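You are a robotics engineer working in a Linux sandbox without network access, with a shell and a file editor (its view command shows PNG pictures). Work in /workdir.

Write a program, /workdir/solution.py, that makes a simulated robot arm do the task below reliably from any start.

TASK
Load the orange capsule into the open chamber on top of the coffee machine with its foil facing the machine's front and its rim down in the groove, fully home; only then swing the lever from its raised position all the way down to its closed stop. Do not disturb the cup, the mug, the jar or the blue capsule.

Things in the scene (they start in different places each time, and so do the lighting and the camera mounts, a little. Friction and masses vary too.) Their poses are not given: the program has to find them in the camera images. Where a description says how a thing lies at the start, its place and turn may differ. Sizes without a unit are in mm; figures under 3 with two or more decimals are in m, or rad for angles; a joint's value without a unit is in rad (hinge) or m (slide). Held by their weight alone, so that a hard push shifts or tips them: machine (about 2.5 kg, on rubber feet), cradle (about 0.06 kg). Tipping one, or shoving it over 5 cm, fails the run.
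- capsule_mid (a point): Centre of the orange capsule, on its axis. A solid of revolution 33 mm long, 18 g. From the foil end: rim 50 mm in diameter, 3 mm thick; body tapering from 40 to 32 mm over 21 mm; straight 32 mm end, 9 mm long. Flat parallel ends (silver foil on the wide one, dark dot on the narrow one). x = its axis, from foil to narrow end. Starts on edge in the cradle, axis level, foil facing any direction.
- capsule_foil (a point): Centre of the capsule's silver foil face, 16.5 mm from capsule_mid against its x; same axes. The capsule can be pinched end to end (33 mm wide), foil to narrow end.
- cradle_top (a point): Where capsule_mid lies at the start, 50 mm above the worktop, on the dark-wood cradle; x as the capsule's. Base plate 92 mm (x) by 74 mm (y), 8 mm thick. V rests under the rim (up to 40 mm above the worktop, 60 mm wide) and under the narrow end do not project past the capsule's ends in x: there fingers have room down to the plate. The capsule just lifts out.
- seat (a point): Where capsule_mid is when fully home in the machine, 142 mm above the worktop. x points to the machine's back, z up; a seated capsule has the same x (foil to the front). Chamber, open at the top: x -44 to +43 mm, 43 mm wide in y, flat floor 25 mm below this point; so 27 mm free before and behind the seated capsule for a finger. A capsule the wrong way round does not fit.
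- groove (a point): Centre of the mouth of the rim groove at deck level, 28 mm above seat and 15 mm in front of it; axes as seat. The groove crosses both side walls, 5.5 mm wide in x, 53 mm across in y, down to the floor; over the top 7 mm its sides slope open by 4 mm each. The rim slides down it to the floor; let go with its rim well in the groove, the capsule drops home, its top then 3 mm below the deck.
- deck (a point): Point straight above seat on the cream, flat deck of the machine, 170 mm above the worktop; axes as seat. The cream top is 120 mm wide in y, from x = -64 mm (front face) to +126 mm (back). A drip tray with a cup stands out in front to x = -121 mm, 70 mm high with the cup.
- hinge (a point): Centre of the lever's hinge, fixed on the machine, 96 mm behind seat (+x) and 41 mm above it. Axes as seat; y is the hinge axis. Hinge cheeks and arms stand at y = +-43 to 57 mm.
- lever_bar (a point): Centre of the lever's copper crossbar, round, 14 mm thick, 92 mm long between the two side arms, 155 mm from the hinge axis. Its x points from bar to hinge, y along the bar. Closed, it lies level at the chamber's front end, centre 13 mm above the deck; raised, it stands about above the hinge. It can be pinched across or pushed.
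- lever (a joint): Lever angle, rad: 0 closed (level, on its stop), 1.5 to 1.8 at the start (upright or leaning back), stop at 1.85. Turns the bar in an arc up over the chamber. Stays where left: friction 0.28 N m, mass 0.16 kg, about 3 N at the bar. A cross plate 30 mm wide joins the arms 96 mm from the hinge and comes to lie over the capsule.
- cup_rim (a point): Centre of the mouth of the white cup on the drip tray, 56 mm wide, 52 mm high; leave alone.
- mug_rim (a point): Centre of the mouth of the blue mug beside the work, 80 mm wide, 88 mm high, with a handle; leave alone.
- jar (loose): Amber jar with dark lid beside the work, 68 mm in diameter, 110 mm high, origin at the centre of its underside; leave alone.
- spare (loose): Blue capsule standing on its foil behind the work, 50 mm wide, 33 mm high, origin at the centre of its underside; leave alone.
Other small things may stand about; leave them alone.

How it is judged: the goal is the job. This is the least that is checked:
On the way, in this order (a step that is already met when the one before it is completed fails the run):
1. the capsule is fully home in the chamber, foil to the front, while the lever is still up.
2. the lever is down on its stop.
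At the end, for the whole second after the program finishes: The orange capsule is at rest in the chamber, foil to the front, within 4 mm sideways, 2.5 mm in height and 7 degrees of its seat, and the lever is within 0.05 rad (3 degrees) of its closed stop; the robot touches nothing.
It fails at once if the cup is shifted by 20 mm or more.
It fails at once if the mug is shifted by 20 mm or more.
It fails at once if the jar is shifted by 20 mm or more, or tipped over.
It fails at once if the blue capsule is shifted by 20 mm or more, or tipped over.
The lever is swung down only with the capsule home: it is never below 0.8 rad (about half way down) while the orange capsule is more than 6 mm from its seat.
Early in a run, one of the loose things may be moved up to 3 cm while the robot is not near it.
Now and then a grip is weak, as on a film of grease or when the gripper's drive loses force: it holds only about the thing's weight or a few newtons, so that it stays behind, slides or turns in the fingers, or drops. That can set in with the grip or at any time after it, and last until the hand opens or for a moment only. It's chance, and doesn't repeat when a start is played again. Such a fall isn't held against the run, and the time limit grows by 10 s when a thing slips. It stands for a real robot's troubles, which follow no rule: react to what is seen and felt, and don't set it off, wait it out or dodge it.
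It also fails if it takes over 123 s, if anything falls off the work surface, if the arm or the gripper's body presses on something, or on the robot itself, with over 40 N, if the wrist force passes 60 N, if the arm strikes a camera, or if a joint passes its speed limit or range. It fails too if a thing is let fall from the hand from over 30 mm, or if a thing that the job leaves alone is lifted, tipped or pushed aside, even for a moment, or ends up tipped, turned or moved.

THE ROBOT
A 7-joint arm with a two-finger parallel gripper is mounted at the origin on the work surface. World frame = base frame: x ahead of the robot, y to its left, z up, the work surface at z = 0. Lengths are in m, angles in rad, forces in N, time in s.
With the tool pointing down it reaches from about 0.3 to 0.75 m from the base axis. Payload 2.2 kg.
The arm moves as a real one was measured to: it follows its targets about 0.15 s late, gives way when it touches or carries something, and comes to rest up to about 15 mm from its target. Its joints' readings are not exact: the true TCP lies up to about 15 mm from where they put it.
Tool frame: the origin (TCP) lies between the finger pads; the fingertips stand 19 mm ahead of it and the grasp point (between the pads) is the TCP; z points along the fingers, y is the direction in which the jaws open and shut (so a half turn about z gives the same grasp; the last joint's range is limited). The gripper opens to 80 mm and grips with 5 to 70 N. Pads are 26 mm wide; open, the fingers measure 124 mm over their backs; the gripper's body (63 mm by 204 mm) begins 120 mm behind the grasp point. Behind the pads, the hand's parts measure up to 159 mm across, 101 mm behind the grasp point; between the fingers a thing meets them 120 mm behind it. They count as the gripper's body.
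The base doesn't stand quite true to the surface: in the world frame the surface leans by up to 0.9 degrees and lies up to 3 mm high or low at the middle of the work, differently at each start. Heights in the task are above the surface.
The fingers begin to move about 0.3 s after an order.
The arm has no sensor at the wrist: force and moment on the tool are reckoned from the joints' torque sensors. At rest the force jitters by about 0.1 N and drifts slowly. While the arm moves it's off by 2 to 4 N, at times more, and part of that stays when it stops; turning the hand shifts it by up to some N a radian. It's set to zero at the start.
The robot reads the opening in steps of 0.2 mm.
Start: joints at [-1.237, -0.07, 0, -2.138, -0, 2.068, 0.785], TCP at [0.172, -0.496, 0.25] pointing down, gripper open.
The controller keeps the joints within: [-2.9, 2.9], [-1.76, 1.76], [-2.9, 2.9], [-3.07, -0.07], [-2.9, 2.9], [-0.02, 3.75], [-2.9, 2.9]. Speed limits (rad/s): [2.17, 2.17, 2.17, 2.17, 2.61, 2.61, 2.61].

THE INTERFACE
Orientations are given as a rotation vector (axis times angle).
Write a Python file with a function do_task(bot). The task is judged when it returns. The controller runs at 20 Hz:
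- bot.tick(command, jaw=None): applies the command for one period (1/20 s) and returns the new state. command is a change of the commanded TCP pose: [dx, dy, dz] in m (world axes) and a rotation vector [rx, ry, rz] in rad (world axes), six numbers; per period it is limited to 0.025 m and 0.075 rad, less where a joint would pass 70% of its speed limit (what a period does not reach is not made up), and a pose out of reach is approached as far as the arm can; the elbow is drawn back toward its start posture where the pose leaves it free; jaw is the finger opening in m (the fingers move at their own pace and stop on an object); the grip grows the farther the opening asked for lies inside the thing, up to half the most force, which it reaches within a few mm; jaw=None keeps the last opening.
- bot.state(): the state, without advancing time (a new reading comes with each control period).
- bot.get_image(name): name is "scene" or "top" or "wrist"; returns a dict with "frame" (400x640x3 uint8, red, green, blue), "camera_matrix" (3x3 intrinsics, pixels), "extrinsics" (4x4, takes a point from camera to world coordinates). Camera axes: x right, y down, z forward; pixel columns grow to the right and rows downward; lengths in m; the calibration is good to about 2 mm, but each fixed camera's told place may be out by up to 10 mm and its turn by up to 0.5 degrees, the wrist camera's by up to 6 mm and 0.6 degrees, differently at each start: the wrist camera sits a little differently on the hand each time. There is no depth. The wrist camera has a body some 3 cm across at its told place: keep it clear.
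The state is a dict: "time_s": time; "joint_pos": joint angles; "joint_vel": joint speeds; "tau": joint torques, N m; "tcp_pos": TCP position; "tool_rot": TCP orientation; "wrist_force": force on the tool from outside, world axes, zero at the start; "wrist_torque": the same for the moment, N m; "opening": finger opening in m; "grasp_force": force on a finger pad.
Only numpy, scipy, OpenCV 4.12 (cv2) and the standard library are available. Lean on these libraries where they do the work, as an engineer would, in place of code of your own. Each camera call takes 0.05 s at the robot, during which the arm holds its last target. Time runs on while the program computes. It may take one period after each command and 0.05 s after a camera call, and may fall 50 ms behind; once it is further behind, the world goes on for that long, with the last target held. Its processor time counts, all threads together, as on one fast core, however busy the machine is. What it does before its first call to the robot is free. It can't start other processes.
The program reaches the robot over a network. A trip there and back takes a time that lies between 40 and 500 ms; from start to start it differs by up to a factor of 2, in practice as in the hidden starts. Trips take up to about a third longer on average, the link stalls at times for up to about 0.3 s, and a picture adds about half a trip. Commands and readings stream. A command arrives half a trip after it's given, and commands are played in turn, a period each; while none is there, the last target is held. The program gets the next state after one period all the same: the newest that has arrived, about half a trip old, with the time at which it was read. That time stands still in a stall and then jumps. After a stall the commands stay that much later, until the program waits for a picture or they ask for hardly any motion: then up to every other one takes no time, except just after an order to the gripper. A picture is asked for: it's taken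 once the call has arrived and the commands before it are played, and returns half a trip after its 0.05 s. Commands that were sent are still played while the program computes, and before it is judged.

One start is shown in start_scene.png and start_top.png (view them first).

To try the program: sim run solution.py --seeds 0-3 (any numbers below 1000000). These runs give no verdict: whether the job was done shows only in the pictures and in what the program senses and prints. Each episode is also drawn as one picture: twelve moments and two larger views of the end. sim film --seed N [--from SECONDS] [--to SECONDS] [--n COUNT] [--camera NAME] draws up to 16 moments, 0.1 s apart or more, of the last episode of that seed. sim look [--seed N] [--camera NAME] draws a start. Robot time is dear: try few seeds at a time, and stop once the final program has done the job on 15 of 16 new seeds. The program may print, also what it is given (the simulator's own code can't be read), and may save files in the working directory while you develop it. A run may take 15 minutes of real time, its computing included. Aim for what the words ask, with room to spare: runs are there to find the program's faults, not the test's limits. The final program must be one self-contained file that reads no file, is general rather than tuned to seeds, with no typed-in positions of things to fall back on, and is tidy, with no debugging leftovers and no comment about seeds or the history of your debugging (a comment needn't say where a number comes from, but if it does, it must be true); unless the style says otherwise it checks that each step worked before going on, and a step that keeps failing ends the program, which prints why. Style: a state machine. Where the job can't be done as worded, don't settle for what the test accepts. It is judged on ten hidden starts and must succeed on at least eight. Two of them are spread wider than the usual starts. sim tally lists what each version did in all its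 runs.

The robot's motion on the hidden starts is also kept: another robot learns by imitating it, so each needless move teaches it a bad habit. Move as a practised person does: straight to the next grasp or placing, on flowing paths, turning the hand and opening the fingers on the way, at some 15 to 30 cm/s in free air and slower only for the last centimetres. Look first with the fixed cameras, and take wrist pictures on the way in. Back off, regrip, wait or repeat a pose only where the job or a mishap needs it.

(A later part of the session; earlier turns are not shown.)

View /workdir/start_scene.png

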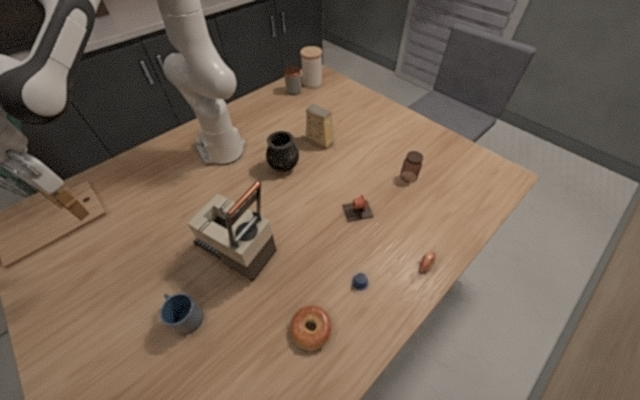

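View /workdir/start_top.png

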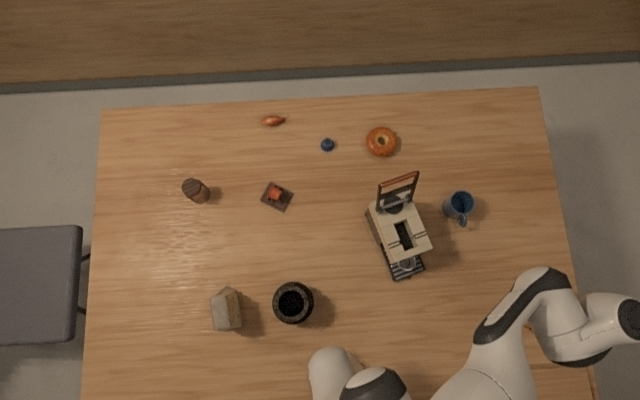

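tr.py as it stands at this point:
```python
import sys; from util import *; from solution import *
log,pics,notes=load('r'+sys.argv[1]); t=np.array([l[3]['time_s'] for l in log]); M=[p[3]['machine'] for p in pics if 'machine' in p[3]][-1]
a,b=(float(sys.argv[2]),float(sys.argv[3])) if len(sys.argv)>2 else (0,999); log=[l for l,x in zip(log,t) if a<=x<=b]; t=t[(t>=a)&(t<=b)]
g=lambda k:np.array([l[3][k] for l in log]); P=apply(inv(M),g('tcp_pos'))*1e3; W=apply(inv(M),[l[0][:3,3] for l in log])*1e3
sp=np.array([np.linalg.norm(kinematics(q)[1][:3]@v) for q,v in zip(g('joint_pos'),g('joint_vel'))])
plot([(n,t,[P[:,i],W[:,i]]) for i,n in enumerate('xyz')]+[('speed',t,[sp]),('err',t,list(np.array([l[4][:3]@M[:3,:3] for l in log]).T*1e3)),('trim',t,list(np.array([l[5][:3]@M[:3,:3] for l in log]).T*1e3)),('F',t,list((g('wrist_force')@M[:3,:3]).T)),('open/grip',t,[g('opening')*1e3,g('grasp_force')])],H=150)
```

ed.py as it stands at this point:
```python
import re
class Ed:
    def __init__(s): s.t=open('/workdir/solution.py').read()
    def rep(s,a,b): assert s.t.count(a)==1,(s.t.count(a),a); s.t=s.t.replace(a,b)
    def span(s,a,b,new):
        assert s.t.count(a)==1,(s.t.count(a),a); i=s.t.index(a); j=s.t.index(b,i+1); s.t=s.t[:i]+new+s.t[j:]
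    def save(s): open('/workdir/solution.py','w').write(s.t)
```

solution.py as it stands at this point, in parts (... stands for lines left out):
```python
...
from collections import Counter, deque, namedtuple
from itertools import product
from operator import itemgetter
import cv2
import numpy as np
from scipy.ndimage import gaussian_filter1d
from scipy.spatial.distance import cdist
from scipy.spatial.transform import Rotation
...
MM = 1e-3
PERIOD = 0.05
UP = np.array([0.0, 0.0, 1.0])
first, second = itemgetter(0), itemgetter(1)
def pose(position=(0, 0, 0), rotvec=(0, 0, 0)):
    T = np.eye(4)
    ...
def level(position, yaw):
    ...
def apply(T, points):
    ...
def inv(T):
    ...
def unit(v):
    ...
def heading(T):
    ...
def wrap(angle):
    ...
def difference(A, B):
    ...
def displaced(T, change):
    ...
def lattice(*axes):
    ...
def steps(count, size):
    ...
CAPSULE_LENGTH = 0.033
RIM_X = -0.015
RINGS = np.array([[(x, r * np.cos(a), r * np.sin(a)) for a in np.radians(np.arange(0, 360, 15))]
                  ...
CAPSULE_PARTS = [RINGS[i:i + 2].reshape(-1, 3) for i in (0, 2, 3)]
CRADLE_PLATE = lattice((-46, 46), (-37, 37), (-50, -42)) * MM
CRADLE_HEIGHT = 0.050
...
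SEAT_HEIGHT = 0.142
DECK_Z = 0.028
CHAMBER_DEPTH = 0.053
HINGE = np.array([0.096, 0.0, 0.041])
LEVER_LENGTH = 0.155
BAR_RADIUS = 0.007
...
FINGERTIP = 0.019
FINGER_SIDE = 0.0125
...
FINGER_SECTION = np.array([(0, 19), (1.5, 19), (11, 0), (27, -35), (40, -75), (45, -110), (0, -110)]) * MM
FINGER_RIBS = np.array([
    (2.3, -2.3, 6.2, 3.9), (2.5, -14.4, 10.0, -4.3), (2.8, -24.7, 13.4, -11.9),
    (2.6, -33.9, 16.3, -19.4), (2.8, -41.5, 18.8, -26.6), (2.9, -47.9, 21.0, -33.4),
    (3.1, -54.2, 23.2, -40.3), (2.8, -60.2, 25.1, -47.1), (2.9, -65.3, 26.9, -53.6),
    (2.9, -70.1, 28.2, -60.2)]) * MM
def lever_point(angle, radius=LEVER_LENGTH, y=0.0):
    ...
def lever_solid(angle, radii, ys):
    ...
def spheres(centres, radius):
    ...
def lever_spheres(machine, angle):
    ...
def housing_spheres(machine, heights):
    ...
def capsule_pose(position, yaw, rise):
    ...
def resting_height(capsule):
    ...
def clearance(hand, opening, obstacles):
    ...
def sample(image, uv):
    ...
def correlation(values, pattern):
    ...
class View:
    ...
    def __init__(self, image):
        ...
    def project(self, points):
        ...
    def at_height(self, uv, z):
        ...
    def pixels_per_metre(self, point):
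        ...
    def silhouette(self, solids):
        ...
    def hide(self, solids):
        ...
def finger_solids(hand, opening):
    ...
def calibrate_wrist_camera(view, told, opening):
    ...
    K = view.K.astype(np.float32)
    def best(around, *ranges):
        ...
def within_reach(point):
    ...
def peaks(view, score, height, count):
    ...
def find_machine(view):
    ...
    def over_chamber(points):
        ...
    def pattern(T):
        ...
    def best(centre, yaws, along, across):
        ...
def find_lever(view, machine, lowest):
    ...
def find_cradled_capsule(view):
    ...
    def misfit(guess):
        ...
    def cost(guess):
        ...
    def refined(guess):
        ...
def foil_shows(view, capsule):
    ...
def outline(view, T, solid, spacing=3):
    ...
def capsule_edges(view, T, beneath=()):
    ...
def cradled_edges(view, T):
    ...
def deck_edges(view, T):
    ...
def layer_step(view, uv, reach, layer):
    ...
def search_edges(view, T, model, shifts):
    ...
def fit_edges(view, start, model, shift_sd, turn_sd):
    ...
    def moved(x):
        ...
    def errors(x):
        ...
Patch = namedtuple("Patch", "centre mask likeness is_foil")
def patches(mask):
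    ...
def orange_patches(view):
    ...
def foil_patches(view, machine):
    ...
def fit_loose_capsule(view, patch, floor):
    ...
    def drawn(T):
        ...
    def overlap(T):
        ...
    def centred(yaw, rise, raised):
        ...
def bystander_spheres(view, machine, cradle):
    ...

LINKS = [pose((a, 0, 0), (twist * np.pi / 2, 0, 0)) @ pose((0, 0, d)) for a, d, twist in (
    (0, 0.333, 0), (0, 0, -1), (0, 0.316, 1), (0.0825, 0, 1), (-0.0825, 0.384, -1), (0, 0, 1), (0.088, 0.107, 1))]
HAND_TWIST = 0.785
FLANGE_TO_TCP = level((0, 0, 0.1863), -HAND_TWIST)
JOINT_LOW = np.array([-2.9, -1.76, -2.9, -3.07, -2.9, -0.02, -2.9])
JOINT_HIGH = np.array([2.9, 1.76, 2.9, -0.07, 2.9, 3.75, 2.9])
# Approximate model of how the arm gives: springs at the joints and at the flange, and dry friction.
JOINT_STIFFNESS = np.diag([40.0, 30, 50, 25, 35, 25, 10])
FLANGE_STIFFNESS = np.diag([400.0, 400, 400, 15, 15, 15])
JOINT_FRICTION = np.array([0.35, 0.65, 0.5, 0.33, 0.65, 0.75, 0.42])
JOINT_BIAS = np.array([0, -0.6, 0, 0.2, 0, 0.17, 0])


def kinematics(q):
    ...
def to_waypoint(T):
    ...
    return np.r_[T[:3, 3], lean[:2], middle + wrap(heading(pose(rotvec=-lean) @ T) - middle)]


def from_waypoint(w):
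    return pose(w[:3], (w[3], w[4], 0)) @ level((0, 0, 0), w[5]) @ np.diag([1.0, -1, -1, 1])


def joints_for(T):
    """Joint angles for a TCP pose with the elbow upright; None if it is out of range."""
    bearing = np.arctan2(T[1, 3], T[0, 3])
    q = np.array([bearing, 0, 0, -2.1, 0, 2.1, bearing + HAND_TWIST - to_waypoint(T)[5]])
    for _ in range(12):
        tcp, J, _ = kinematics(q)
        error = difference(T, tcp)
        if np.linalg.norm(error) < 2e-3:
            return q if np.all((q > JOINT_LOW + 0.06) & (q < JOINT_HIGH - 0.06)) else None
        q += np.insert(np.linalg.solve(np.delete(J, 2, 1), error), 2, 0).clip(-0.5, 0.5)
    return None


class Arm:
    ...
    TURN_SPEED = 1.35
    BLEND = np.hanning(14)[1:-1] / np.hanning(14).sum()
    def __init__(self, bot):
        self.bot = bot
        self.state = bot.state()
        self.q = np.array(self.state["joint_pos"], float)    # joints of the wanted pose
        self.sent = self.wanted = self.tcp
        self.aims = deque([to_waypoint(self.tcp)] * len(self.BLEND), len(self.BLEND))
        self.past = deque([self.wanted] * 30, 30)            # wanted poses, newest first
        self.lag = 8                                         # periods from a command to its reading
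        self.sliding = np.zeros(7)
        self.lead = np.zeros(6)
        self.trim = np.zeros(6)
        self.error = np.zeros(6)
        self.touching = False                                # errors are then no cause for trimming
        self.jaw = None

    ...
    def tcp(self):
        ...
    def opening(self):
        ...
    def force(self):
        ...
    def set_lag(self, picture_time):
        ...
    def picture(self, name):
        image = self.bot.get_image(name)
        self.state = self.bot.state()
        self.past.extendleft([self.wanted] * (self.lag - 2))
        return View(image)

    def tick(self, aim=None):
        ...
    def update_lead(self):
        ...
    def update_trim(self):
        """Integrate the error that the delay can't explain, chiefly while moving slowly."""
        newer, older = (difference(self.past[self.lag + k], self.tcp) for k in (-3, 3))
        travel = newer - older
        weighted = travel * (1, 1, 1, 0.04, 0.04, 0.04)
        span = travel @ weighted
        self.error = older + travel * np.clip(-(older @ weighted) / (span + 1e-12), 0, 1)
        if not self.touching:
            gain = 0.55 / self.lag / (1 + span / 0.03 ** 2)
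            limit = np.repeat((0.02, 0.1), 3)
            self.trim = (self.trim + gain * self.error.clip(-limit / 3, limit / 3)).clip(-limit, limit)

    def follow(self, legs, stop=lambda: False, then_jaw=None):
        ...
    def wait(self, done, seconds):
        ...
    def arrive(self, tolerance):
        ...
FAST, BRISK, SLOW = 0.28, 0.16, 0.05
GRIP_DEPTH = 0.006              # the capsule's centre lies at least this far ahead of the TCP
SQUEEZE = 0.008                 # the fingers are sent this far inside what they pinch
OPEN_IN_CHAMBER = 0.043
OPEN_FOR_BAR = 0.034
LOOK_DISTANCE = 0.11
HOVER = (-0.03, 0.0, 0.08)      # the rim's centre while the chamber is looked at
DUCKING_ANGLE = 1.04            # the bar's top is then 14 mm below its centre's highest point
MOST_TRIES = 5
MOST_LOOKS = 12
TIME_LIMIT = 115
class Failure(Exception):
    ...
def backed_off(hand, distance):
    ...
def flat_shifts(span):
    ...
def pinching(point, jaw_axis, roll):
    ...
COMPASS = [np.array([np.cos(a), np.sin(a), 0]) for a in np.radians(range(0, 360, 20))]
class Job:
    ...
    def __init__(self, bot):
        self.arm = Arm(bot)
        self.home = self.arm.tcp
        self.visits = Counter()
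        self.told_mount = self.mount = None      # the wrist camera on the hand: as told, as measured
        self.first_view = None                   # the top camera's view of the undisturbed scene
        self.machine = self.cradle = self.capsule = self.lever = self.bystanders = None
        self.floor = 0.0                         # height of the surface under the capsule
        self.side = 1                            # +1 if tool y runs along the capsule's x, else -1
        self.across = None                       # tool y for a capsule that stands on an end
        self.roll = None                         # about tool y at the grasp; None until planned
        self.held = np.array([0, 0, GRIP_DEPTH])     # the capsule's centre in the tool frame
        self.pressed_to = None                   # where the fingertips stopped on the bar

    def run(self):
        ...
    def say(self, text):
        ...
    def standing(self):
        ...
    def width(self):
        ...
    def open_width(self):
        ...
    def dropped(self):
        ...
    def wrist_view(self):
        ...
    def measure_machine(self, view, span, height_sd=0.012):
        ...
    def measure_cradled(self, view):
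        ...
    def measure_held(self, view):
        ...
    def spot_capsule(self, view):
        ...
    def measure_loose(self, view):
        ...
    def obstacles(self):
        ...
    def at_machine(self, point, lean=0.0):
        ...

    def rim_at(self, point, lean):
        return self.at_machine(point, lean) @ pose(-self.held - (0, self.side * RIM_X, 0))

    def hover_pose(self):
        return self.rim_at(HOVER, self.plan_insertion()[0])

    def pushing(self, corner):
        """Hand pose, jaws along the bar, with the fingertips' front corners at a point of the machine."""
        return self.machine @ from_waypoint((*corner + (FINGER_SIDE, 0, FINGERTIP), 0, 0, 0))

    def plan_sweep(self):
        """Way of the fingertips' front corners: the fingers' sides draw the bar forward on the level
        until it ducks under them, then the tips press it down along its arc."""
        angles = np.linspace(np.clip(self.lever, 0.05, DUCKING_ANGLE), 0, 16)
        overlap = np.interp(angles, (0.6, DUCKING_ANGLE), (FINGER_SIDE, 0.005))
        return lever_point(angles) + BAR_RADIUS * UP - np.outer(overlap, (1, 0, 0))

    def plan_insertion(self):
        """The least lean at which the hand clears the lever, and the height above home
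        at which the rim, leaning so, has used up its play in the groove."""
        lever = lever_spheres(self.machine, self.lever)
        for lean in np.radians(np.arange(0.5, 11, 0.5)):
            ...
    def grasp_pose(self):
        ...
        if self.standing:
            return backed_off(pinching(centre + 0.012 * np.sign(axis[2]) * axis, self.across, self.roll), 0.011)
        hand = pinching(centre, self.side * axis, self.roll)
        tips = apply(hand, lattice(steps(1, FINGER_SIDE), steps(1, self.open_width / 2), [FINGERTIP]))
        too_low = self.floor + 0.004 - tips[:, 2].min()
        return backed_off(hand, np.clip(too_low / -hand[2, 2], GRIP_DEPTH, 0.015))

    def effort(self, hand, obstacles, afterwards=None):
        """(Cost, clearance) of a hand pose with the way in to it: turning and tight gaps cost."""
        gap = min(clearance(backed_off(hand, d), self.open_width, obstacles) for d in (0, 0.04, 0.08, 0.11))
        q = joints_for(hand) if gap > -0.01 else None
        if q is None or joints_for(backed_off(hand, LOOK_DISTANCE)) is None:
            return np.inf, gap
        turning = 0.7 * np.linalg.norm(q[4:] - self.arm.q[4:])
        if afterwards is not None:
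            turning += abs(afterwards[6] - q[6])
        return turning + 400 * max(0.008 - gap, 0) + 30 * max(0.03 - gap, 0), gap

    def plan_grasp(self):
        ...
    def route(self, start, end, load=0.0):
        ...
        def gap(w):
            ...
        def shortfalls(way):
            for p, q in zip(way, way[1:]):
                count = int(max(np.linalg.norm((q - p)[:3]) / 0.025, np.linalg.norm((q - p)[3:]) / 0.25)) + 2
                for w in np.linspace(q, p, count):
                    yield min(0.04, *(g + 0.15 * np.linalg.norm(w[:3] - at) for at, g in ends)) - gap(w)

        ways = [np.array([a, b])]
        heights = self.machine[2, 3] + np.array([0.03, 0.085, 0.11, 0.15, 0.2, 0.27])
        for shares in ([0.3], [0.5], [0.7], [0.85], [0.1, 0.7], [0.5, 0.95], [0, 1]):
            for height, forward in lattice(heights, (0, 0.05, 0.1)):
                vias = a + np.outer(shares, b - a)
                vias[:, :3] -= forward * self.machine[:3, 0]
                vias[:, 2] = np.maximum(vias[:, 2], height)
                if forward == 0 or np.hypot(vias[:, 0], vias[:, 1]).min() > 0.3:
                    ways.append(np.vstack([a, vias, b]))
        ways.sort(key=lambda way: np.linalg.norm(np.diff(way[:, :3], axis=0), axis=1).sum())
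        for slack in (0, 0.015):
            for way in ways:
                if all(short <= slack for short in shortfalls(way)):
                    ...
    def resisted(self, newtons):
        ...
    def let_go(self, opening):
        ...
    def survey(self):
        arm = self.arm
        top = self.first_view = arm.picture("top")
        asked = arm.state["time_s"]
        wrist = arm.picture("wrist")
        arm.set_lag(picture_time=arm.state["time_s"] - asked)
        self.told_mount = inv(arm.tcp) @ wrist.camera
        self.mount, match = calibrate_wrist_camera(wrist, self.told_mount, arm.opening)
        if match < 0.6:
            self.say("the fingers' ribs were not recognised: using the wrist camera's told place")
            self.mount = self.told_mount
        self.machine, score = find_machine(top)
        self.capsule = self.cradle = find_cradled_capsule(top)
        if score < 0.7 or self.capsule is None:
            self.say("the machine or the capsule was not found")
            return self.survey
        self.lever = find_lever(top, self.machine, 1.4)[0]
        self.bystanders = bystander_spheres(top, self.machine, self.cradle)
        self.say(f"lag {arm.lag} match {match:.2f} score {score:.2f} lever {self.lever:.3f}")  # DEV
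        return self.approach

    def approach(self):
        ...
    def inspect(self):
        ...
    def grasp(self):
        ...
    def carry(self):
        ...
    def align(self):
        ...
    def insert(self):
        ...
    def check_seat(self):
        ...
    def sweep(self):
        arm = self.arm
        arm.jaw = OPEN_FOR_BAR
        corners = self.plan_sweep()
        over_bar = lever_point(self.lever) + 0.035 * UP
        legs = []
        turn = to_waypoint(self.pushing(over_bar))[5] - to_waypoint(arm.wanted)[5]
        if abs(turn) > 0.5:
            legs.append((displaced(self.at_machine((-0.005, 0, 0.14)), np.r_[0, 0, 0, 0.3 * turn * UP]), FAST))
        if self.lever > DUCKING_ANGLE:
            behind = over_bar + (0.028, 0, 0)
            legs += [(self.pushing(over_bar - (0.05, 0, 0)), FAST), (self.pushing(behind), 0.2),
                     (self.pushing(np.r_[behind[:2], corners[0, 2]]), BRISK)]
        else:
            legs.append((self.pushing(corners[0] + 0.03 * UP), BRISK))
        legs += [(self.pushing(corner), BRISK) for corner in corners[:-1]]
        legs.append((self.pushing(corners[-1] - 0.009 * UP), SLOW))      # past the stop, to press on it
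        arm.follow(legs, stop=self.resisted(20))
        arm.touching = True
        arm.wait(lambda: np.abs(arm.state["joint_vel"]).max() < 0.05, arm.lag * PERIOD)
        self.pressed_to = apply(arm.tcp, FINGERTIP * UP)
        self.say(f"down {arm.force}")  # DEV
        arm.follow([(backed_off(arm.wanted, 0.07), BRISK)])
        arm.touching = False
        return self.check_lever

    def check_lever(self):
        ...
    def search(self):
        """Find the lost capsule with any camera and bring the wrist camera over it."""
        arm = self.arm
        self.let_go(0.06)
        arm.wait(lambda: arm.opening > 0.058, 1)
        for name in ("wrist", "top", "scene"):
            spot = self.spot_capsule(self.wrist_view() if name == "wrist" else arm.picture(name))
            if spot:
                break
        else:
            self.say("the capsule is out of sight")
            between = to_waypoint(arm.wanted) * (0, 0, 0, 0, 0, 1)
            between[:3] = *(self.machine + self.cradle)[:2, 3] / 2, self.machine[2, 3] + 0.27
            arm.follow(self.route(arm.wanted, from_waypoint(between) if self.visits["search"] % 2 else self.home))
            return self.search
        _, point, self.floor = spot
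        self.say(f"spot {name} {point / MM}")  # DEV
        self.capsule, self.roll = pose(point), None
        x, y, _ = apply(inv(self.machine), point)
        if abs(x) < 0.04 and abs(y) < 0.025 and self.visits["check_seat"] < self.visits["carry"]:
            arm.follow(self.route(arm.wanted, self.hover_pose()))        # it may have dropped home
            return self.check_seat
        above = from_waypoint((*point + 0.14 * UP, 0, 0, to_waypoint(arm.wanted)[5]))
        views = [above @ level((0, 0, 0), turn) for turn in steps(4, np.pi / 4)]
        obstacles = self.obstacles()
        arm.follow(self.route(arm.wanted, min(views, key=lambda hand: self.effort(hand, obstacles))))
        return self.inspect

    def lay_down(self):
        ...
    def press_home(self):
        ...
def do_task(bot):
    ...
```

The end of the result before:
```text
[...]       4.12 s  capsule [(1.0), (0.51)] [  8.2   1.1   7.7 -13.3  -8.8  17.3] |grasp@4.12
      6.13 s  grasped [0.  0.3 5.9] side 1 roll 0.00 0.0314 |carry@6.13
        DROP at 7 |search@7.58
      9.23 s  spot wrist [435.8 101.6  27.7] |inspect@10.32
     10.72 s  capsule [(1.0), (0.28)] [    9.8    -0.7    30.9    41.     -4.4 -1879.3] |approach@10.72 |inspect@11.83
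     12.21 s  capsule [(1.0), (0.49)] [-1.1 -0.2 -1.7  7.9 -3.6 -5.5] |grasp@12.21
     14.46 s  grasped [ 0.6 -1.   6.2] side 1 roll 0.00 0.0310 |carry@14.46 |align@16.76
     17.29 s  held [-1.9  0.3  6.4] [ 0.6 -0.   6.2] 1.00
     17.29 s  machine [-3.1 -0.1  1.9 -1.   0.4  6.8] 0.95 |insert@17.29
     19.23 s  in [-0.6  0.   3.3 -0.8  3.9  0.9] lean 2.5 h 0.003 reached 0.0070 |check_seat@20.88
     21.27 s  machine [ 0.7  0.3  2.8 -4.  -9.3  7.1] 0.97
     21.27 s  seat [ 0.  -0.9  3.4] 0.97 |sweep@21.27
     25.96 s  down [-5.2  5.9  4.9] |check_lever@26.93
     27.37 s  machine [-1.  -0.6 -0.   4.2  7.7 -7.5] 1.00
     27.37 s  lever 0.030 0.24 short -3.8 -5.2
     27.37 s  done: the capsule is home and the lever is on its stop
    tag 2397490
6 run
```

```bash
cd /workdir; sim film --seed 18 --from 24.2 --to 27.5 --n 12 --camera wrist; python3 tr.py 18 22 34
```

View /workdir/m.png

```text
picture: /workdir/pics/part_0_18.png
```

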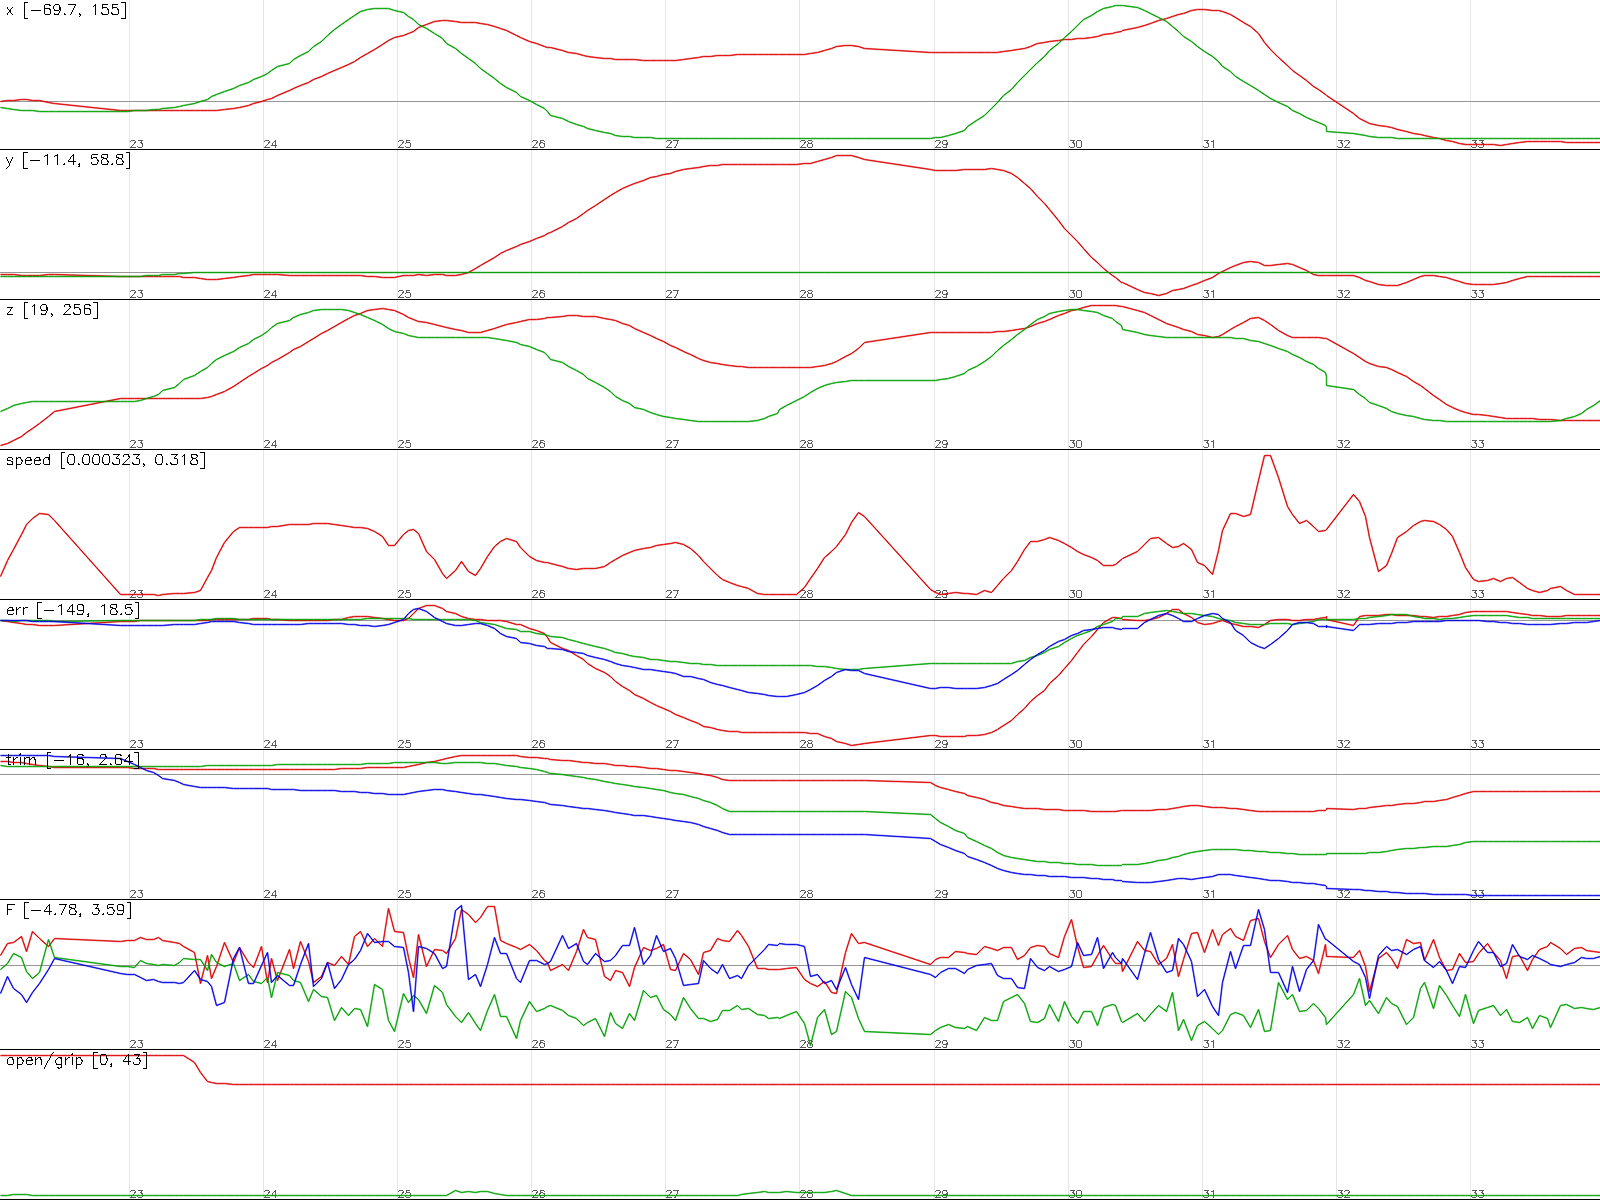

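```bash
cd /workdir; python3 - <<'E'
from ed import *
e=Ed()
e.span("    def pushing","    def plan_sweep",'''    def pushing(self, corner):
        """Hand pose, jaws along the bar, with the fingertips' front corners at a point of the machine.
        It leans to the front as far as it takes to keep the elbow well bent."""
        to_tcp = from_waypoint((FINGER_SIDE, 0, FINGERTIP, 0, 0, 0))
        for lean in np.radians(range(0, 46, 2)):
            hand = self.machine @ pose(corner, (0, -lean, 0)) @ to_tcp
            if stretch(hand) < EASY_STRETCH:
                return hand
        raise Failure("the lever is out of reach")

''')
e.rep("def joints_for(T):",'''def stretch(T):
    """About how far the wrist is from the shoulder at a TCP pose."""
    along = T[:3, 2]
    outward = T[:3, 3] * (1, 1, 0)
    wrist = T[:3, 3] - 0.2933 * along - 0.088 * unit(outward - along * (outward @ along))
    return np.linalg.norm(wrist - 0.333 * UP)


def joints_for(T):''')
e.rep("    bearing = np.arctan2(T[1, 3], T[0, 3])\n    q =","    if stretch(T) > MOST_STRETCH:\n        return None\n    bearing = np.arctan2(T[1, 3], T[0, 3])\n    q =")
e.rep("# Approximate model of how","EASY_STRETCH, MOST_STRETCH = 0.655, 0.69     # the straight arm measures 0.72\n# Approximate model of how")
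e.rep("over_bar + (0.028, 0, 0)","over_bar + (0.032, 0, 0)")
e.rep("                if all(short <= slack for short in shortfalls(way)):","                reachable = all(stretch(from_waypoint(w)) < MOST_STRETCH for w in way[1:-1])\n                if reachable and all(short <= slack for short in shortfalls(way)):")
e.span("        self.q = np.array(self.state","    @property",'''        self.lag = 8                # periods from a command to the reading of its effect
        self.touching = False       # errors are then no cause for trimming
        self.jaw = None             # opening to order with the next command
        self.start_from_here()

    def start_from_here(self):
        self.sent = self.wanted = self.tcp
        self.q = np.array(self.state["joint_pos"], float)    # joints of the wanted pose
        self.aims = deque([to_waypoint(self.tcp)] * len(self.BLEND), len(self.BLEND))
        self.past = deque([self.wanted] * 30, 30)            # wanted poses, newest first
        self.sliding = np.zeros(7)
        self.lead = np.zeros(6)
        self.trim = np.zeros(6)

''')
e.rep('''        self.past.extendleft([self.wanted] * (self.lag - 2))
''','''        self.past.extendleft([self.wanted] * (self.lag - 2))
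        if not self.arrive(0.03):           # the controller has cut a move short
            self.start_from_here()
''')
e.rep("self.error = older","error = older"); e.rep("gain * self.error.clip","gain * error.clip")
e.rep("        views = [above @ level((0, 0, 0), turn) for turn in steps(4, np.pi / 4)]\n","""        while stretch(above) > EASY_STRETCH:
            above[:2, 3] *= 0.98
        views = [above @ level((0, 0, 0), turn) for turn in steps(4, np.pi / 4)]
""")
e.rep("key=lambda hand: self.effort(hand, obstacles))))","key=lambda hand: self.effort(hand, obstacles, run_in=0))))")
e.rep("def effort(self, hand, obstacles, afterwards=None):","def effort(self, hand, obstacles, afterwards=None, run_in=LOOK_DISTANCE):")
e.rep("for d in (0, 0.04, 0.08, 0.11))","for d in np.linspace(0, run_in, 4))")
e.rep("joints_for(backed_off(hand, LOOK_DISTANCE)) is None","joints_for(backed_off(hand, run_in)) is None")
e.rep("        self.first_view = None                   # the top camera's view of the undisturbed scene\n","")
e.rep("top = self.first_view =","top =")
e.save()
E
sed -i 's/a.error/difference(a.past[a.lag],pose(st["tcp_pos"],st["tool_rot"]))/' harness.py
cat > t8.py <<'E'
import sys,time
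from solution import *
from multiprocessing import Pool
np.set_printoptions(precision=3,suppress=True,linewidth=200)
class Bot:
    def __init__(s): s.q=np.array([-1.237,-0.07,0,-2.138,0,2.068,.785]); s.T=kinematics(s.q)[0]; s.w=.08; s.log=[]; s.tag=''
    def state(s): return dict(time_s=len(s.log)*.05,joint_pos=s.q,joint_vel=np.zeros(7),tcp_pos=s.T[:3,3],tool_rot=Rotation.from_matrix(s.T[:3,:3]).as_rotvec(),opening=s.w,wrist_force=np.zeros(3),grasp_force=0)
    def tick(s,c,jaw=None):
        s.T=s.arm.wanted; s.q=s.arm.q.copy()
        if jaw is not None: s.w=max(jaw,.033)
        s.log.append((s.T,s.q,s.w,s.tag)); return s.state()
def one(seed):
    r=np.random.default_rng(seed)
    while 1:
        M=level((r.uniform(.33,.66),r.uniform(-.33,.33),.142),r.uniform(-.6,.6)); C=level((r.uniform(.36,.66),r.uniform(-.33,.33),.05),r.uniform(-np.pi,np.pi)); rel=apply(inv(M),C[:3,3])
        if abs(rel[1])>.15 and M[1,3]*C[1,3]<0: break
    b=Bot(); j=Job(b); b.arm=j.arm; j.say=lambda t:None; j.machine=M; j.capsule=j.cradle=C; j.lever=r.uniform(1.5,1.8); cpu=0
    R=j.route; ts=[]
    def route(*a,**k): t=time.process_time(); o=R(*a,**k); ts.append(time.process_time()-t); return o
    j.route=route
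    try:
        for n in ('approach','grasp','carry','insert','sweep'): b.tag=n; getattr(j,n)()
    except Failure as f: return (seed,n,str(f),M[:2,3],heading(M),rel)
    Q=np.array([l[1] for l in b.log]); sp=(abs(np.diff(Q,axis=0))/.05/([2.17]*4+[2.61]*3)); ob=j.obstacles()
    g={n:min(clearance(l[0],l[2],ob) for l in b.log if l[3]==n) for n in ('approach','grasp','carry')}
    sw=[l for l in b.log if l[3]=='sweep']; k=np.argmax([apply(inv(M),l[0][:3,3])[0] for l in sw]); lv=lever_spheres(M,j.lever)
    load=min(cdist([apply(l[0],j.held)],ob[:,:3]).min()-.03 for l in b.log if l[3]=='carry')
    return np.array([seed,sp.max(),np.minimum(Q-JOINT_LOW,JOINT_HIGH-Q).min(),Q[:,3].max(),*g.values(),load,min(clearance(l[0],l[2],lv) for l in b.log if l[3]=='insert'),min(clearance(l[0],l[2],lv) for l in sw[:k]),abs(j.roll),len(Q)*.05,max(ts)])
if __name__=='__main__':
    o=Pool(4).map(one,range(600)); 
    for x in o:
        if isinstance(x,tuple): print(x)
    A=np.array([x for x in o if not isinstance(x,tuple)])
    for i,n in enumerate('speed jmargin q4 approach grasp carry load insert hook roll time cpu'.split(),1): print(n,np.percentile(A[:,i],[0,1,5,50,95,99,100]),A[A[:,i].argmin(),0],A[A[:,i].argmax(),0])
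E
OMP_NUM_THREADS=1 python3 t8.py
```

```text
(66, 'approach', "the hand can't get at the capsule where it lies", array([0.635, 0.127]), np.float64(-0.512478268524861), array([-0.005, -0.17 , -0.092]))
(118, 'approach', "the hand can't get at the capsule where it lies", array([0.552, 0.283]), np.float64(-0.07472986464914877), array([ 0.113, -0.557, -0.092]))
(421, 'carry', 'there is no clear way for the hand', array([ 0.352, -0.051]), np.float64(-0.12645589352001974), array([ 0.101,  0.164, -0.092]))
speed [0.438 0.459 0.473 0.512 0.608 0.642 0.663] 299.0 7.0
jmargin [-0.017  0.089  0.16   0.407  0.752  0.88   0.916] 574.0 391.0
q4 [-2.057 -1.976 -1.846 -1.365 -1.332 -1.238 -1.11 ] 413.0 330.0
approach [0.016 0.03  0.041 0.137 0.398 0.441 0.524] 399.0 442.0
grasp [0.005 0.013 0.04  0.209 0.418 0.464 0.507] 330.0 442.0
carry [-0.005  0.011  0.025  0.028  0.038  0.039  0.039] 399.0 60.0
load [0.021 0.028 0.029 0.03  0.032 0.032 0.032] 124.0 507.0
insert [0.003 0.003 0.003 0.006 0.011 0.012 0.012] 277.0 332.0
hook [0.022 0.023 0.024 0.026 0.026 0.026 0.026] 584.0 197.0
roll [0.    0.    0.    0.    0.    0.175 0.349] 0.0 304.0
time [13.4  13.75 14.15 15.4  16.95 17.56 18.4 ] 17.0 584.0
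cpu [0.013 0.014 0.019 0.032 0.112 0.203 0.484] 400.0 330.0
```

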